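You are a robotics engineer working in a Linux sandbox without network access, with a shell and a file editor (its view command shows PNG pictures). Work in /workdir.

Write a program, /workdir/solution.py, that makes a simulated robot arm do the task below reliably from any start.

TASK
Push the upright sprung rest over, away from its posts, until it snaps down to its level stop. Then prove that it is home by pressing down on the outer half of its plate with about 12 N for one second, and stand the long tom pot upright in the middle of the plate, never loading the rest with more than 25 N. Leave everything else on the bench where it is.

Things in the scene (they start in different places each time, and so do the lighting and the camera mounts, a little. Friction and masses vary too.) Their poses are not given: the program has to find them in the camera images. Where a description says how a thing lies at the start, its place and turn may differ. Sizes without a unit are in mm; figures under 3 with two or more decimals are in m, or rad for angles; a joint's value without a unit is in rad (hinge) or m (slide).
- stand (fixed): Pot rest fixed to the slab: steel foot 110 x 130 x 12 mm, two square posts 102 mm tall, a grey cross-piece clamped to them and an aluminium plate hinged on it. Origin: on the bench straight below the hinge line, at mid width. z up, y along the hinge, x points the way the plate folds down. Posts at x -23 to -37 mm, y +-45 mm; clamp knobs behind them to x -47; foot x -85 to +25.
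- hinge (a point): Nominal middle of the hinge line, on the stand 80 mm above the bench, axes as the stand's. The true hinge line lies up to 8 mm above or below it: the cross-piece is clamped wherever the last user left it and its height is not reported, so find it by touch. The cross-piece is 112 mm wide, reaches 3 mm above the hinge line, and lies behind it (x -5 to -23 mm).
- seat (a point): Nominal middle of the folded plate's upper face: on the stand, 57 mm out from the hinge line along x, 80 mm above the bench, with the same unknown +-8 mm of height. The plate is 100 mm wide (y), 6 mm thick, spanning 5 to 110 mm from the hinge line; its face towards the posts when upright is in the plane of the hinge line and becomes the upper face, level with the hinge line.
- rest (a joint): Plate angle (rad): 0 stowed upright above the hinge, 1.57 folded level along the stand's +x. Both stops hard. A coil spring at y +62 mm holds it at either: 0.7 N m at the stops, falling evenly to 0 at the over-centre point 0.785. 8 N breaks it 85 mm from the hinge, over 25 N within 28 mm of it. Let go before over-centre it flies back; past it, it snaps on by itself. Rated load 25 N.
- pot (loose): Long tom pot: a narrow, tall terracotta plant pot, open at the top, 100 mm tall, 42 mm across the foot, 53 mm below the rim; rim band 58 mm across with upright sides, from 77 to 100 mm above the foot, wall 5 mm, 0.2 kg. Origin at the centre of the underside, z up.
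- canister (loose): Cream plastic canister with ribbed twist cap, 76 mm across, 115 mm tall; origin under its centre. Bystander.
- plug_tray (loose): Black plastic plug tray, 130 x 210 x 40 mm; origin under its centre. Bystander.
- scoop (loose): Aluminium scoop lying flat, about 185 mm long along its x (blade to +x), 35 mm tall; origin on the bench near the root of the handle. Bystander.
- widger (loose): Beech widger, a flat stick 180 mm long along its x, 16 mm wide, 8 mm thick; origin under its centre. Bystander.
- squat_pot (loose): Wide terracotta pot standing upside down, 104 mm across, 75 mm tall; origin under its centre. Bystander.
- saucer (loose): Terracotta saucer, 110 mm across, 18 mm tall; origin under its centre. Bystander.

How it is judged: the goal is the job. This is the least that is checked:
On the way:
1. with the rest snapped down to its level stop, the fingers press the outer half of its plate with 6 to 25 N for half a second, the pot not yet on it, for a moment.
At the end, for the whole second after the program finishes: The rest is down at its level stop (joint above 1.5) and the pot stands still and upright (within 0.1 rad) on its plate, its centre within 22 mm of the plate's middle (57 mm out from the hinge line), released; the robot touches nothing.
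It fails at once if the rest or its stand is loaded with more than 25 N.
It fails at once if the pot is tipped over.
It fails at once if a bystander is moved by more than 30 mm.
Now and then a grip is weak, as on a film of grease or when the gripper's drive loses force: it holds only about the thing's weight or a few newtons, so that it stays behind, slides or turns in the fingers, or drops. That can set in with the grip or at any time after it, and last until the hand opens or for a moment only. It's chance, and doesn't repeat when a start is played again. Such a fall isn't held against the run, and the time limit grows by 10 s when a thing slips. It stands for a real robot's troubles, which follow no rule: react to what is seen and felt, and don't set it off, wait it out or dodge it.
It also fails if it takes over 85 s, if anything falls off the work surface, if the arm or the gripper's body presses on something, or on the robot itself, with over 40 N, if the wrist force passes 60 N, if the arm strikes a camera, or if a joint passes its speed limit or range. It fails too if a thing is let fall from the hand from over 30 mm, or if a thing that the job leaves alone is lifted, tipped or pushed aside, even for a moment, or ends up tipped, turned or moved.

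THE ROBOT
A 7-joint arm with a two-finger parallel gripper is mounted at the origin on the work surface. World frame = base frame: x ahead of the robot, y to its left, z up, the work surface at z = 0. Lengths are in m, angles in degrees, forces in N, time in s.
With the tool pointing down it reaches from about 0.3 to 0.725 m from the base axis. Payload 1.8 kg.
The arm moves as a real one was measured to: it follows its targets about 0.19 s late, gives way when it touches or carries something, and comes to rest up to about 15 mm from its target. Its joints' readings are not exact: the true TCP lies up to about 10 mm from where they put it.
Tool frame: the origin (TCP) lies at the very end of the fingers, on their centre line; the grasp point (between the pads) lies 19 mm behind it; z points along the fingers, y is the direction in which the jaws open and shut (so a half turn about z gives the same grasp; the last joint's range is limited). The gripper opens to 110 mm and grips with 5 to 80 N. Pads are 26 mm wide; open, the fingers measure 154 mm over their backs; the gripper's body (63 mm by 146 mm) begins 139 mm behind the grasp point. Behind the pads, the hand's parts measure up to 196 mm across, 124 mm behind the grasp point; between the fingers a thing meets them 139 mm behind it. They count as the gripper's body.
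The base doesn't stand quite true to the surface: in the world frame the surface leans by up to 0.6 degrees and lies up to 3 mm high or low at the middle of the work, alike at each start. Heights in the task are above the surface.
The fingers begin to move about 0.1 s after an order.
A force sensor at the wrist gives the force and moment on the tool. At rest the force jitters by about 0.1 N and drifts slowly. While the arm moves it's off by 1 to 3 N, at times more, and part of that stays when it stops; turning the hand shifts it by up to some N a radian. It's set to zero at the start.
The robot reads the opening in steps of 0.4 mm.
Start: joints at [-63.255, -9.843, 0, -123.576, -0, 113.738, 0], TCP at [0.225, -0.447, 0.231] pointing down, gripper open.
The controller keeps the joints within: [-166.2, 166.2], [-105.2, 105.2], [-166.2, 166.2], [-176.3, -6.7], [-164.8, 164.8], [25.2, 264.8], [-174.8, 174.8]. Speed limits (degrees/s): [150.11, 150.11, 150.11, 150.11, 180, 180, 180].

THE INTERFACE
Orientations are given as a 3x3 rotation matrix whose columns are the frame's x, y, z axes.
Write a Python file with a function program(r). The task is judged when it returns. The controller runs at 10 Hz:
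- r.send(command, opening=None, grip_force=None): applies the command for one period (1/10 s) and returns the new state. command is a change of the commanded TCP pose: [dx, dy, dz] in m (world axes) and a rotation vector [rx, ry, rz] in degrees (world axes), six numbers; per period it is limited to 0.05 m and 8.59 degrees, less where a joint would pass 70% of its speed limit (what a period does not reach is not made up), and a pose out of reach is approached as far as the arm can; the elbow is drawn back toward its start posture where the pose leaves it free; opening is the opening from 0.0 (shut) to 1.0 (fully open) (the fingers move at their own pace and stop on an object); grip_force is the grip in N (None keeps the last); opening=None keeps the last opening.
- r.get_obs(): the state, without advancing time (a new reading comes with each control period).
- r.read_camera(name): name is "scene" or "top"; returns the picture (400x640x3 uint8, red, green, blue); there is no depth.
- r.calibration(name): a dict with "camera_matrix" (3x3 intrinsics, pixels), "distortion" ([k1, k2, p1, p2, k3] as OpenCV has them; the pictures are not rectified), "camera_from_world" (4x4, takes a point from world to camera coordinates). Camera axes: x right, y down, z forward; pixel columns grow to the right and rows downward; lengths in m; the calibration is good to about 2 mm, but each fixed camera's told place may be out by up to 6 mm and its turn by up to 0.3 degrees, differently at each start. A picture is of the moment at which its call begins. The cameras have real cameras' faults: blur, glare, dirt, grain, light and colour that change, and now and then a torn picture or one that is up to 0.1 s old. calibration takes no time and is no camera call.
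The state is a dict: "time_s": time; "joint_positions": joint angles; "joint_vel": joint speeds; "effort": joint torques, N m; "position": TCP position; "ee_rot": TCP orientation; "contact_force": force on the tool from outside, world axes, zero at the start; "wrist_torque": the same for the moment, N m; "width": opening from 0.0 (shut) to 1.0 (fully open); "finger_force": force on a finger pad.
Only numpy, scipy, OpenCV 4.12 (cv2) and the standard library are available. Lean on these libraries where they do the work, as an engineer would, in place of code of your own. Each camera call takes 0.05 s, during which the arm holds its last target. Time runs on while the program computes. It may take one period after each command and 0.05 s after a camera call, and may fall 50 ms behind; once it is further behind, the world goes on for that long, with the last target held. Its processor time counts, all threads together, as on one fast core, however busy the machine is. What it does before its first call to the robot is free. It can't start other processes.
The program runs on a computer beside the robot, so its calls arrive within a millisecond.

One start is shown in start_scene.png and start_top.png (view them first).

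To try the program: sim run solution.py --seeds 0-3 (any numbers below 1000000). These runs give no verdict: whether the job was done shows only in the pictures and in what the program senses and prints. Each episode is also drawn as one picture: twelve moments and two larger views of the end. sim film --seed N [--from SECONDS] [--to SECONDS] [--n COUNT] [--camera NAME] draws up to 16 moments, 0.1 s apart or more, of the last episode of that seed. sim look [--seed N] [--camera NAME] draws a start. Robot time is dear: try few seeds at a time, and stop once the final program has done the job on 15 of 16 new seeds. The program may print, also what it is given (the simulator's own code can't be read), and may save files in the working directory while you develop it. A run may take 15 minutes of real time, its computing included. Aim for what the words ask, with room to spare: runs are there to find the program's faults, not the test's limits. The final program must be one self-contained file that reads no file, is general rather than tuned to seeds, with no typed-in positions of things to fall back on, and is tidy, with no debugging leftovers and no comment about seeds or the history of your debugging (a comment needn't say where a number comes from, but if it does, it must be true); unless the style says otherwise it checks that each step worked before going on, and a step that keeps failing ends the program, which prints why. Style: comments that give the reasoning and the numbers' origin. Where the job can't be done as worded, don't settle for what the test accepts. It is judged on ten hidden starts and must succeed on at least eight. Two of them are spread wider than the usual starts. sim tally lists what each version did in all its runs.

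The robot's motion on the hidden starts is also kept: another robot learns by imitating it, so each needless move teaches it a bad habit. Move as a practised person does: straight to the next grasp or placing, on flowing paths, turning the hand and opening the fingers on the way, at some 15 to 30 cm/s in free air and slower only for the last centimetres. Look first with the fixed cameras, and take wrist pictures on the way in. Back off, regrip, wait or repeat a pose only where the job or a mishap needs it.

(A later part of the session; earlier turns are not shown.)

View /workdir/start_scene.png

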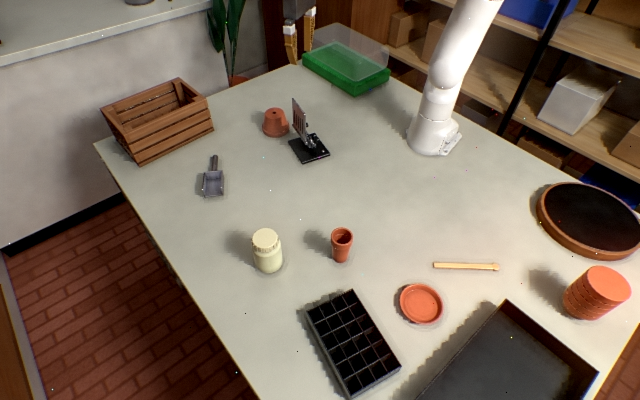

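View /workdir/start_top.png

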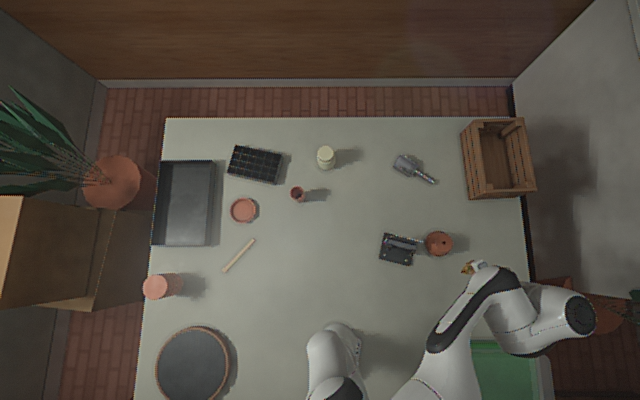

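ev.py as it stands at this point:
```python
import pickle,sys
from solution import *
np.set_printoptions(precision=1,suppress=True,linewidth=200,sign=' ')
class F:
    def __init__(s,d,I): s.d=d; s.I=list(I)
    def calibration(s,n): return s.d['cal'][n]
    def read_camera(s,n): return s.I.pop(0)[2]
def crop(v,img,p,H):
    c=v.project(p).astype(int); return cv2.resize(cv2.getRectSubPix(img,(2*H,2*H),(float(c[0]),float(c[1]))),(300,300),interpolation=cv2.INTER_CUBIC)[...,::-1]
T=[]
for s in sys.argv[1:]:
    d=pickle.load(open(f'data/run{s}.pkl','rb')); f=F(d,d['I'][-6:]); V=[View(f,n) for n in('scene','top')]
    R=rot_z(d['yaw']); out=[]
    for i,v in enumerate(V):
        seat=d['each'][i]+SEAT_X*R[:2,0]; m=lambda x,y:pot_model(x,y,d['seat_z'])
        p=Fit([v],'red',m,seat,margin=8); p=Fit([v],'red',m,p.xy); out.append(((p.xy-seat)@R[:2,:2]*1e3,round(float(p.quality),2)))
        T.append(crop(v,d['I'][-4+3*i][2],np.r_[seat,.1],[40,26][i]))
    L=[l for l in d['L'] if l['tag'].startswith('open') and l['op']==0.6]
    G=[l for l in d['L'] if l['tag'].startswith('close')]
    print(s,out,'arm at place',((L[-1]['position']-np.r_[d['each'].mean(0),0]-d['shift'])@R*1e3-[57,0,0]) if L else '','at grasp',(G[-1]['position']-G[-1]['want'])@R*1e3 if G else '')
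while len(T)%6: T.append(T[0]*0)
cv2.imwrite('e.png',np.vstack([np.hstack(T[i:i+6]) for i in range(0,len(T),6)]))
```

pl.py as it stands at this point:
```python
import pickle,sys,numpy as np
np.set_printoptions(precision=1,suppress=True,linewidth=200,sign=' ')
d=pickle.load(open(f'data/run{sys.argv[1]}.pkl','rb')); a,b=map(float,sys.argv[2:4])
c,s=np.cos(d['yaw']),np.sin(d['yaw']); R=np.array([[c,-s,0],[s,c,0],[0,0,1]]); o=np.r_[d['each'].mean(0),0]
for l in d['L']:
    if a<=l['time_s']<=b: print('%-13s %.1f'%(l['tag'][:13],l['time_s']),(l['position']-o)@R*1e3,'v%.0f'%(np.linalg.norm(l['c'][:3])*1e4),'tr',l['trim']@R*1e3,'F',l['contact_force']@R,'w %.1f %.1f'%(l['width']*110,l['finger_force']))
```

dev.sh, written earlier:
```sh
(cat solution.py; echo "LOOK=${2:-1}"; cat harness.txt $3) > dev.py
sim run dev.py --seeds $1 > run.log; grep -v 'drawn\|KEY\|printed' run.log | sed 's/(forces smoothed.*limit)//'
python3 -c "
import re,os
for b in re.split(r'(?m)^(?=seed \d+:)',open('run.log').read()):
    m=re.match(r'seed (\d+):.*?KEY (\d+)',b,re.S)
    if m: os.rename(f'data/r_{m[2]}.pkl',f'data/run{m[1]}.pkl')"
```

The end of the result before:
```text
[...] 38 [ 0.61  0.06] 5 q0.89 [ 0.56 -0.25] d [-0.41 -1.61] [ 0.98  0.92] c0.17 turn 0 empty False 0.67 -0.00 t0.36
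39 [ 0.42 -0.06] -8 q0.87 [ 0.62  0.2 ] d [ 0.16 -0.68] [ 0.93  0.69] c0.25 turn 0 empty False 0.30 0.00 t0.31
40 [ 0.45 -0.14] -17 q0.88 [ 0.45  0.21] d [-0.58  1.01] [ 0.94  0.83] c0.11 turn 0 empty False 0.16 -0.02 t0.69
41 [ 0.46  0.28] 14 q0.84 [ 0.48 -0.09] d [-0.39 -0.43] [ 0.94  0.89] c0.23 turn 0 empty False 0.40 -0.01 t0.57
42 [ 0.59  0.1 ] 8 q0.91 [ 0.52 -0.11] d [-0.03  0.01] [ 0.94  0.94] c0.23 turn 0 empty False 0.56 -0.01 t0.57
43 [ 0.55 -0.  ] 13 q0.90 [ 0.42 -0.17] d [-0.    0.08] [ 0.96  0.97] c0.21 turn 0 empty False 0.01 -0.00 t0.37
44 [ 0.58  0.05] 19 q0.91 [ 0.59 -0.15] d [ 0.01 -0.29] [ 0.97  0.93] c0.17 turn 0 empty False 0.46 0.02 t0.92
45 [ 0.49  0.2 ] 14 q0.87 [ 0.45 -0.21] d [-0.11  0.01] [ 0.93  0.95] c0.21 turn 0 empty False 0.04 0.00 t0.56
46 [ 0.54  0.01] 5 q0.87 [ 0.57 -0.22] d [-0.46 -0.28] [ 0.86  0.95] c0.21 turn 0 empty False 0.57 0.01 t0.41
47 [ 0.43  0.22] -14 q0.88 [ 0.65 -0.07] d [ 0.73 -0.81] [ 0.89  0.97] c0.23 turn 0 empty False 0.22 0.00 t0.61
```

```bash
cd /workdir; cat > inj.txt <<'E'

def lean_for(place): return 0.32
_send=Rec.send
def send(s,c,o=None,g=None):
    n=getattr(s,'n',0)
    if n or (s.L and s.job.arm.gap>.03 and s.L[-1]['finger_force']>15): s.n=n=n+1
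    if n>=3 and o and o>.59: s.done=1
    if n>=3 and not hasattr(s,'done'): g=5.
    return _send(s,c,o,g)
Rec.send=send
E
bash dev.sh 33 1 inj.txt; python3 ev.py 33; python3 pl.py 33 10.5 16 | cut -c1-130; sed -n '/^def tool/,/^class Job/p' solution.py; awk 'length>100' solution.py
```

```text
seed 33: ran (22.34 s, 0.34 s of it while the program computed)
  peaks : {'wrist_N': 14.04, 'joint_speed': 0.36}
    stand at [ 0.636 -0.164] facing -10 deg, pot at [0.556 0.228]
    plate met +4 mm from where it was seen
    fingers not made out; going by the fixed cameras alone
    pressed with 11.5 N for 1 s, plate at 78 mm
    the grip is weak; gripping again
    done: the pot stands 6 mm from the middle of the plate
    T 18.8917
1 run
33 [(array([ 5.5,  4.8]), 0.94), (array([ 5.6,  5.6]), 0.89)] arm at place  at grasp 
step/move     10.6 [-137.1  367.6  106.8] v143 tr [ 6.2 -1.4 -1.5] F [-1.  -1.5  0.4] w 98.8 0.0
step/move     10.7 [-134.8  366.5   89.7] v97 tr [ 6.  -0.2 -1.1] F [ 1.6  0.7 -1.8] w 98.8 0.0
step/move     10.8 [-133.6  366.4   74.9] v27 tr [ 4.4  0.7  0.4] F [ 0.8 -0.2 -1.7] w 98.8 0.0
step/settle   10.9 [-134.5  367.4   64.4] v19 tr [ 3.2  1.4  1.6] F [-0.  -0.5 -0.5] w 98.8 0.0
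step/settle   11.0 [-136.1  369.3   60. ] v8 tr [ 2.7  1.7  2.2] F [-0.6  0.2 -1. ] w 98.8 0.0
step/settle   11.1 [-136.9  371.3   59.9] v9 tr [ 2.9  1.4  3.1] F [-0.3 -0.2 -0.5] w 98.8 0.0
step/settle   11.2 [-137.3  372.5   60. ] v8 tr [ 2.9  0.9  3.7] F [-0.4  0.1 -0. ] w 98.8 0.0
step/settle   11.3 [-137.   372.4   60. ] v7 tr [ 3.   0.5  4.3] F [-0.2 -0.1 -0.5] w 98.8 0.0
step/settle   11.4 [-136.3  371.6   60.3] v6 tr [ 2.8  0.5  4.9] F [-0.2 -0.1 -0.1] w 98.8 0.0
step/settle   11.5 [-135.5  370.9   60.8] v7 tr [ 2.4  0.9  5.4] F [-0.2 -0.  -0.2] w 98.8 0.0
step/settle   11.6 [-135.1  370.7   61.5] v7 tr [ 2.   1.3  5.7] F [-0.2  0.  -0.4] w 98.8 0.0
step/close    11.7 [-134.9  371.    62.1] v0 tr [ 2.   1.3  5.7] F [-0.4  0.  -0.3] w 98.8 0.0
step/close    11.8 [-134.9  371.4   62.6] v0 tr [ 2.   1.3  5.7] F [-0.5 -0.2 -0.3] w 83.0 0.0
step/close    11.9 [-134.9  371.5   62.8] v0 tr [ 2.   1.3  5.7] F [-0.5 -0.3 -0.2] w 65.3 0.0
step/close    12.0 [-134.6  371.3   62.9] v0 tr [ 2.   1.3  5.7] F [ 0.2  0.7 -1.6] w 54.0 24.9
step/move     12.1 [-134.6  371.3   62.9] v49 tr [-1.4 -0.3  5.2] F [-0.5  0.3 -0.7] w 54.0 24.9
step/move     12.2 [-134.7  371.5   63.1] v104 tr [-3.4 -1.2  5.4] F [-0.3  0.  -2.8] w 54.0 24.9
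step/move     12.3 [-134.6  372.7   64.9] v169 tr [-4.2 -2.   5.2] F [-0.7 -1.  -3.4] w 55.1 5.0
step/move     12.4 [-134.5  374.3   71.6] v75 tr [ 0.9  1.4  6.3] F [-0.2 -0.9 -2.8] w 55.1 5.0
step/move     12.5 [-133.7  375.3   80.7] v41 tr [ 2.8  2.1  8.3] F [ 0.1 -0.1 -1.1] w 55.1 5.0
step/move     12.6 [-132.6  375.9   85.7] v4 tr [  3.1   2.1  12.7] F [ 0.1  0.3 -1.6] w 55.1 5.0
step/feel_dow 12.7 [-132.3  375.4   85.8] v66 tr [  2.5   1.6  10.1] F [-0.5 -0.5 -2.9] w 55.1 5.0
step/feel_dow 12.8 [-132.3  374.4   84.8] v60 tr [ 2.   1.5  8.1] F [-0.3  0.1 -1.8] w 55.1 5.0
step/feel_dow 12.9 [-133.5  372.9   81.2] v60 tr [ 1.5  1.7  6.1] F [-0.   0.6 -1.4] w 55.1 5.0
step/feel_dow 13.0 [-135.8  371.2   75.5] v51 tr [ 1.6  2.2  5. ] F [ 0.3 -0.3 -1.8] w 55.1 5.0
step/feel_dow 13.1 [-137.7  370.5   69.3] v43 tr [ 2.3  3.1  4.9] F [-0.4 -1.3 -2.5] w 55.1 5.0
step/feel_dow 13.2 [-138.7  371.    63.5] v38 tr [ 3.2  3.7  5.2] F [ 0.4 -0.1 -1.8] w 55.1 5.0
step/feel_dow 13.3 [-137.4  372.    62.3] v36 tr [ 4.   4.   5.7] F [-0.9 -1.1  2.8] w 55.1 4.9
step/feel_dow 13.4 [-136.3  371.7   62.4] v0 tr [ 4.   4.   5.7] F [-1.4 -1.4  3.5] w 55.1 4.9
step/open     13.5 [-135.3  371.5   62.2] v116 tr [ 4.   4.   5.7] F [ 0.1 -0.5  1.1] w 53.2 49.9
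step/open     13.6 [-134.9  371.4   62.3] v0 tr [ 4.   4.   5.7] F [-0.1 -0.6 -0.2] w 64.1 0.0
step/open     13.7 [-135.1  371.8   62.3] v0 tr [ 4.   4.   5.7] F [-0.1 -0.  -0.5] w 89.4 0.0
step/move     13.8 [-135.3  372.1   62.3] v28 tr [ 1.1  2.3  5.9] F [ 0.1 -0.3 -0.6] w 97.7 0.0
step/move     13.9 [-135.5  372.4   62.3] v9 tr [ 0.4  1.8  5.9] F [ 0.  -0.2 -0.6] w 98.8 0.0
step/settle   14.0 [-135.6  372.8   62.4] v5 tr [ 0.1  1.4  5.9] F [-0.2 -0.1 -0.3] w 98.8 0.0
step/close    14.1 [-135.7  373.1   62.8] v0 tr [ 0.1  1.4  5.9] F [-0.4  0.1 -0.4] w 98.8 0.0
step/close    14.2 [-135.6  373.2   63.1] v0 tr [ 0.1  1.4  5.9] F [ 0.1 -0.  -0.2] w 83.0 0.0
step/close    14.3 [-135.4  373.1   63.3] v0 tr [ 0.1  1.4  5.9] F [-0.1 -0.4 -0.3] w 65.3 0.0
step/close    14.4 [-135.2  372.8   63.4] v0 tr [ 0.1  1.4  5.9] F [ 0.4  0.2 -1.3] w 54.0 24.9
step/move     14.5 [-135.2  372.8   63.4] v53 tr [-3.2 -0.1  6.2] F [-0.1 -0.2 -1. ] w 54.0 24.9
step/move     14.6 [-135.2  373.    63.6] v104 tr [-5.2 -1.3  6.2] F [ 0.  -0.2 -2.9] w 54.0 24.9
step/move     14.7 [-135.   373.8   65.5] v169 tr [-6.2 -2.   6.1] F [ 0.6  0.3 -4.1] w 54.0 24.9
step/move     14.8 [-135.   374.2   72.5] v242 tr [-6.8 -2.4  6.5] F [-0.2  0.9 -5. ] w 54.0 24.9
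step/move     14.9 [-135.9  373.    86.9] v283 tr [-7.  -2.7  7.1] F [ 0.4 -0.3 -3.7] w 54.0 24.9
step/move     15.0 [-136.   371.3  109.8] v267 tr [-7.  -2.6  7.9] F [ 1.1 -0.4 -4.2] w 54.0 24.9
step/move     15.1 [-135.   369.9  139.2] v250 tr [-6.8 -2.1  8.6] F [-0.7 -0.4 -2.7] w 54.0 24.9
step/move     15.2 [-133.4  367.3  169.8] v242 tr [-5.6 -0.9  8.7] F [-1.5 -0.1 -0.9] w 54.0 24.9
step/move     15.3 [-129.9  360.2  195.2] v246 tr [-3.7  0.9  8.3] F [-1.8  1.   1.4] w 54.0 24.9
step/move     15.4 [-121.6  345.2  210.5] v274 tr [-2.2  1.7  7.9] F [-1.9  3.  -0.3] w 54.0 24.9
step/move     15.5 [-109.4  322.1  214.4] v282 tr [-0.9  1.7  7.3] F [-2.6  1.4 -2.1] w 54.0 24.9
step/move     15.6 [-97.1 293.5 212.4] v276 tr [-0.1  2.2  6.7] F [ 1.8  1.6 -3. ] w 54.0 24.9
step/move     15.7 [-85.7 264.5 209.6] v271 tr [ 0.7  3.3  6.7] F [ 0.2 -0.1 -4.4] w 54.0 24.9
step/move     15.8 [-74.3 238.5 207.8] v271 tr [ 1.8  4.6  6.9] F [ 0.5 -0.6 -2.2] w 54.0 24.9
step/move     15.9 [-62.4 215.3 207.5] v274 tr [ 3.   5.6  7.2] F [ 0.4 -0.7 -3. ] w 54.0 24.9
step/move     16.0 [-50.  193.5 208. ] v278 tr [ 4.2  6.1  7.3] F [-0.4  0.1 -2.9] w 54.0 24.9
def tool(yaw, lean):
    """Hand pointing down, jaws across `yaw`, fingertips swung towards `yaw` by `lean`."""
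    return Rotation.from_euler("ZYX", [yaw, -lean, np.pi]).as_matrix()


def outward(yaw, place):
    """Of the two equal grasps a half turn apart, the one that faces away from the base."""
    azimuth = np.arctan2(place[1], place[0])
    return azimuth + (yaw - azimuth + np.pi / 2) % np.pi - np.pi / 2


def lean_for(place):
    """Upright, the hand reaches 0.725 m. The wrist is about 0.35 m behind the fingertips,
    so leaning them out from 0.70 m on keeps the elbow bent."""
    return float(np.clip((np.hypot(*place[:2]) - 0.70) / 0.35, 0, 0.4))


def awkwardness(tip, rot):
    """How far the wrist (0.35 m behind the TCP) is outside the easy band of distances from
    the shoulder (0.33 m up), which is about what the upright hand's stated reach spans."""
    distance = np.linalg.norm(tip - 0.35 * rot[:, 2] - 0.33 * UP)
    return max(0.0, distance - 0.70, 0.42 - distance)


def flowing_path(points, speeds, blends, v_start, v_end):
    """One point per period along a polyline whose corners are rounded over `blends`, with a
    speed limit for each leg. The accelerations are small enough to track and to carry a pot."""
    accel, sideways = 0.7, 0.9
    lengths = np.linalg.norm(np.diff(points, axis=0), axis=1) + 1e-9
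    heading = np.diff(points, axis=0) / lengths[:, None]
    cut = np.r_[0, blends, 0]
    share = np.minimum(1, lengths / (cut[:-1] + cut[1:] + 1e-9))  # blends must not overlap
    cut[1:-1] *= np.minimum(share[:-1], share[1:])
    t = np.linspace(0, 1, 25)[1:, None]
    curve, limit = [points[:1]], [speeds[0]]
    for i, speed in enumerate(speeds):
        a, b = points[i] + cut[i] * heading[i], points[i + 1] - cut[i + 1] * heading[i]
        curve.append(a + t * (b - a))
        limit += [speed] * len(t)
        if i + 1 < len(speeds):
            c = points[i + 1] + cut[i + 1] * heading[i + 1]
            curve.append((1 - t) ** 2 * b + 2 * t * (1 - t) * points[i + 1] + t ** 2 * c)
            bend = np.arccos(np.clip(heading[i] @ heading[i + 1], -1, 1))
            radius = cut[i + 1] / (np.tan(bend / 2) + 1e-6)
            limit += [min(speed, np.sqrt(sideways * radius) + TOUCH)] * len(t)
    curve, v = np.vstack(curve), np.array(limit)
    ds = np.linalg.norm(np.diff(curve, axis=0), axis=1)
    v[0], v[-1] = min(v[0], v_start), min(v[-1], v_end)
    for i in range(len(ds)):
        v[i + 1] = min(v[i + 1], np.sqrt(v[i] ** 2 + 2 * accel * ds[i]))
    for i in reversed(range(len(ds))):
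        v[i] = min(v[i], np.sqrt(v[i + 1] ** 2 + 2 * accel * ds[i]))
    clock = np.r_[0, np.cumsum(2 * ds / (v[:-1] + v[1:] + 1e-9))]
    ticks = np.linspace(0, clock[-1], max(int(np.ceil(clock[-1] / DT)), 1) + 1)[1:]
    return np.column_stack([np.interp(ticks, clock, curve[:, k]) for k in range(3)])


class Arm:
    """Follows a wanted TCP pose, trimming out the arm's standing error as it goes."""

    def __init__(self, r):
        self.r = r
        self.obs = r.get_obs()
        self.want, self.rot = self.position, np.array(self.obs["ee_rot"])
        self.drag, self.drift, self.trim = np.zeros((3, 3))
        self.sent = self.want
        self.trail = deque([self.want] * 3, maxlen=3)
        self.speed, self.grip = 0.0, GRIP
        self.turns = deque([self.rot] * 3, maxlen=3)
        self.loads = deque([0.0], maxlen=10)  # the last second's upward forces
        self.squeezes = deque([0.0], maxlen=3)

    @property
    def position(self):
        return np.array(self.obs["position"])

    @property
    def force(self):
        return np.array(self.obs["contact_force"])

    @property
    def gap(self):
        return self.obs["width"] * JAW_SPAN

    def step(self, want=None, rot=None, opening=None, free=True):
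        """One period. The trim changes only when `free`: in contact it would wind up."""
        want = self.want if want is None else want
        rot = self.rot if rot is None else rot
        velocity = (want - self.want) / DT
        self.speed = np.linalg.norm(velocity)
        if free:
            self.update_trim(velocity)
        # A turn that the controller cut short (near the end of reach) is not made up, so
        # whatever exceeds the usual 3 degrees of error is ordered again, a little at a time.
        turn = Rotation.from_matrix(rot @ self.rot.T).as_rotvec(degrees=True)
        behind = Rotation.from_matrix(self.turns[0] @ np.transpose(self.obs["ee_rot"]))
        behind = behind.as_rotvec(degrees=True)
        turn += 0.15 * behind * max(0.0, 1 - 3 / (np.linalg.norm(behind) + 1e-9))
        self.obs = self.r.send(np.r_[want + self.trim - self.sent, turn], opening, self.grip)
        self.sent, self.want, self.rot = want + self.trim, want, rot
        self.trail.append(want)
        self.turns.append(rot)
        self.loads.append(self.force[2])
        self.squeezes.append(self.obs["finger_force"])

    def update_trim(self, velocity):
        # Fitted to logged moves: friction leaves the TCP about 15 mm short when it moves to
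        # or from the base, and 7 mm nearer the base going down (further, going up). That is
        # fed forward; at rest it creeps away within a second or so.
        radial = np.r_[self.want[:2], 0] / np.hypot(*self.want[:2])
        heading = velocity / (self.speed + 0.02)
        drag = radial * (0.015 * heading @ radial - 0.007 * heading[2])
        self.drag = self.drag + (0.6 if self.speed > 0.01 else 0.15) * (drag - self.drag)
        # The rest is fed back. The arm is 0.19 s late, so it is compared with the target of
        # two periods ago; at speed that error is mostly inertia's, and counts for less.
        error = (self.trail[0] - self.position) * (1.0 if self.speed < 0.15 else 0.4)
        if np.linalg.norm(self.force) < 7:  # never push through something
            self.drift = self.drift + 0.15 * np.clip(error, -0.02, 0.02)
        self.trim = self.drag + self.drift + 0.3 * np.clip(error, -0.02, 0.02)

    def unload(self):
        """Stop leaning on whatever is touched: go on from where the TCP really is."""
        self.want = self.position
        self.trail.extend([self.want] * 3)

    def move(self, points, speeds=FAST, blends=0.04, rot=None, turn=(0.0, 0.8), v_end=0.0,
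             jaws=None, until=None, free=True):
        """Flow through `points`. The hand turns to `rot` over the `turn` shares of the time;
        `jaws` is (opening, height above which to order it). True if `until()` ended it."""
        points = np.vstack([self.want, *points])
        legs = len(points) - 1
        speeds = np.broadcast_to(speeds, legs).astype(float)
        start = self.rot
        spin = Rotation.from_matrix((start if rot is None else rot) @ start.T).as_rotvec()
        # A smooth turn peaks at 1.5 times its mean rate; keep that below 1.3 rad/s (the
        # controller's limit is 1.5).
        needed = 1.5 * np.linalg.norm(spin) / 1.3 / (turn[1] - turn[0])
        while True:
            path = flowing_path(points, speeds, np.broadcast_to(blends, legs - 1),
                                self.speed, v_end)
            if len(path) * DT >= needed:
                break
            speeds *= 0.85
        for k, point in enumerate(path, 1):
            s = np.clip((k / len(path) - turn[0]) / (turn[1] - turn[0]), 0, 1)
            opening = jaws[0] if jaws and self.position[2] > jaws[1] else None
            self.step(point, Rotation.from_rotvec(spin * s * s * (3 - 2 * s)).as_matrix() @ start,
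                      opening, free)
            if until and until():
                return True
        return False

    def feel_down(self, floor, until=lambda: False):
        """Sink until something bears the hand. Returns the sensor's reading from before the
        touch, or None if nothing is met above `floor`. The sensor is off by 1 to 3 N in
        motion, so it is the rise that counts, and it has to last a second period."""
        while self.want[2] > floor and not until():
            zero = np.median(self.loads)
            if self.force[2] > zero + 2.5:
                self.step(free=False)
                if self.force[2] > zero + 2:
                    return zero
            self.step(self.want - TOUCH * DT * UP)
        return None

    def settle(self, tolerance=0.003, periods=8):
        for _ in range(periods):
            self.step()
            if np.linalg.norm(self.position - self.want) < tolerance:
                break


# ---------------------------------------------------------------------------------- the job

class Job:
```

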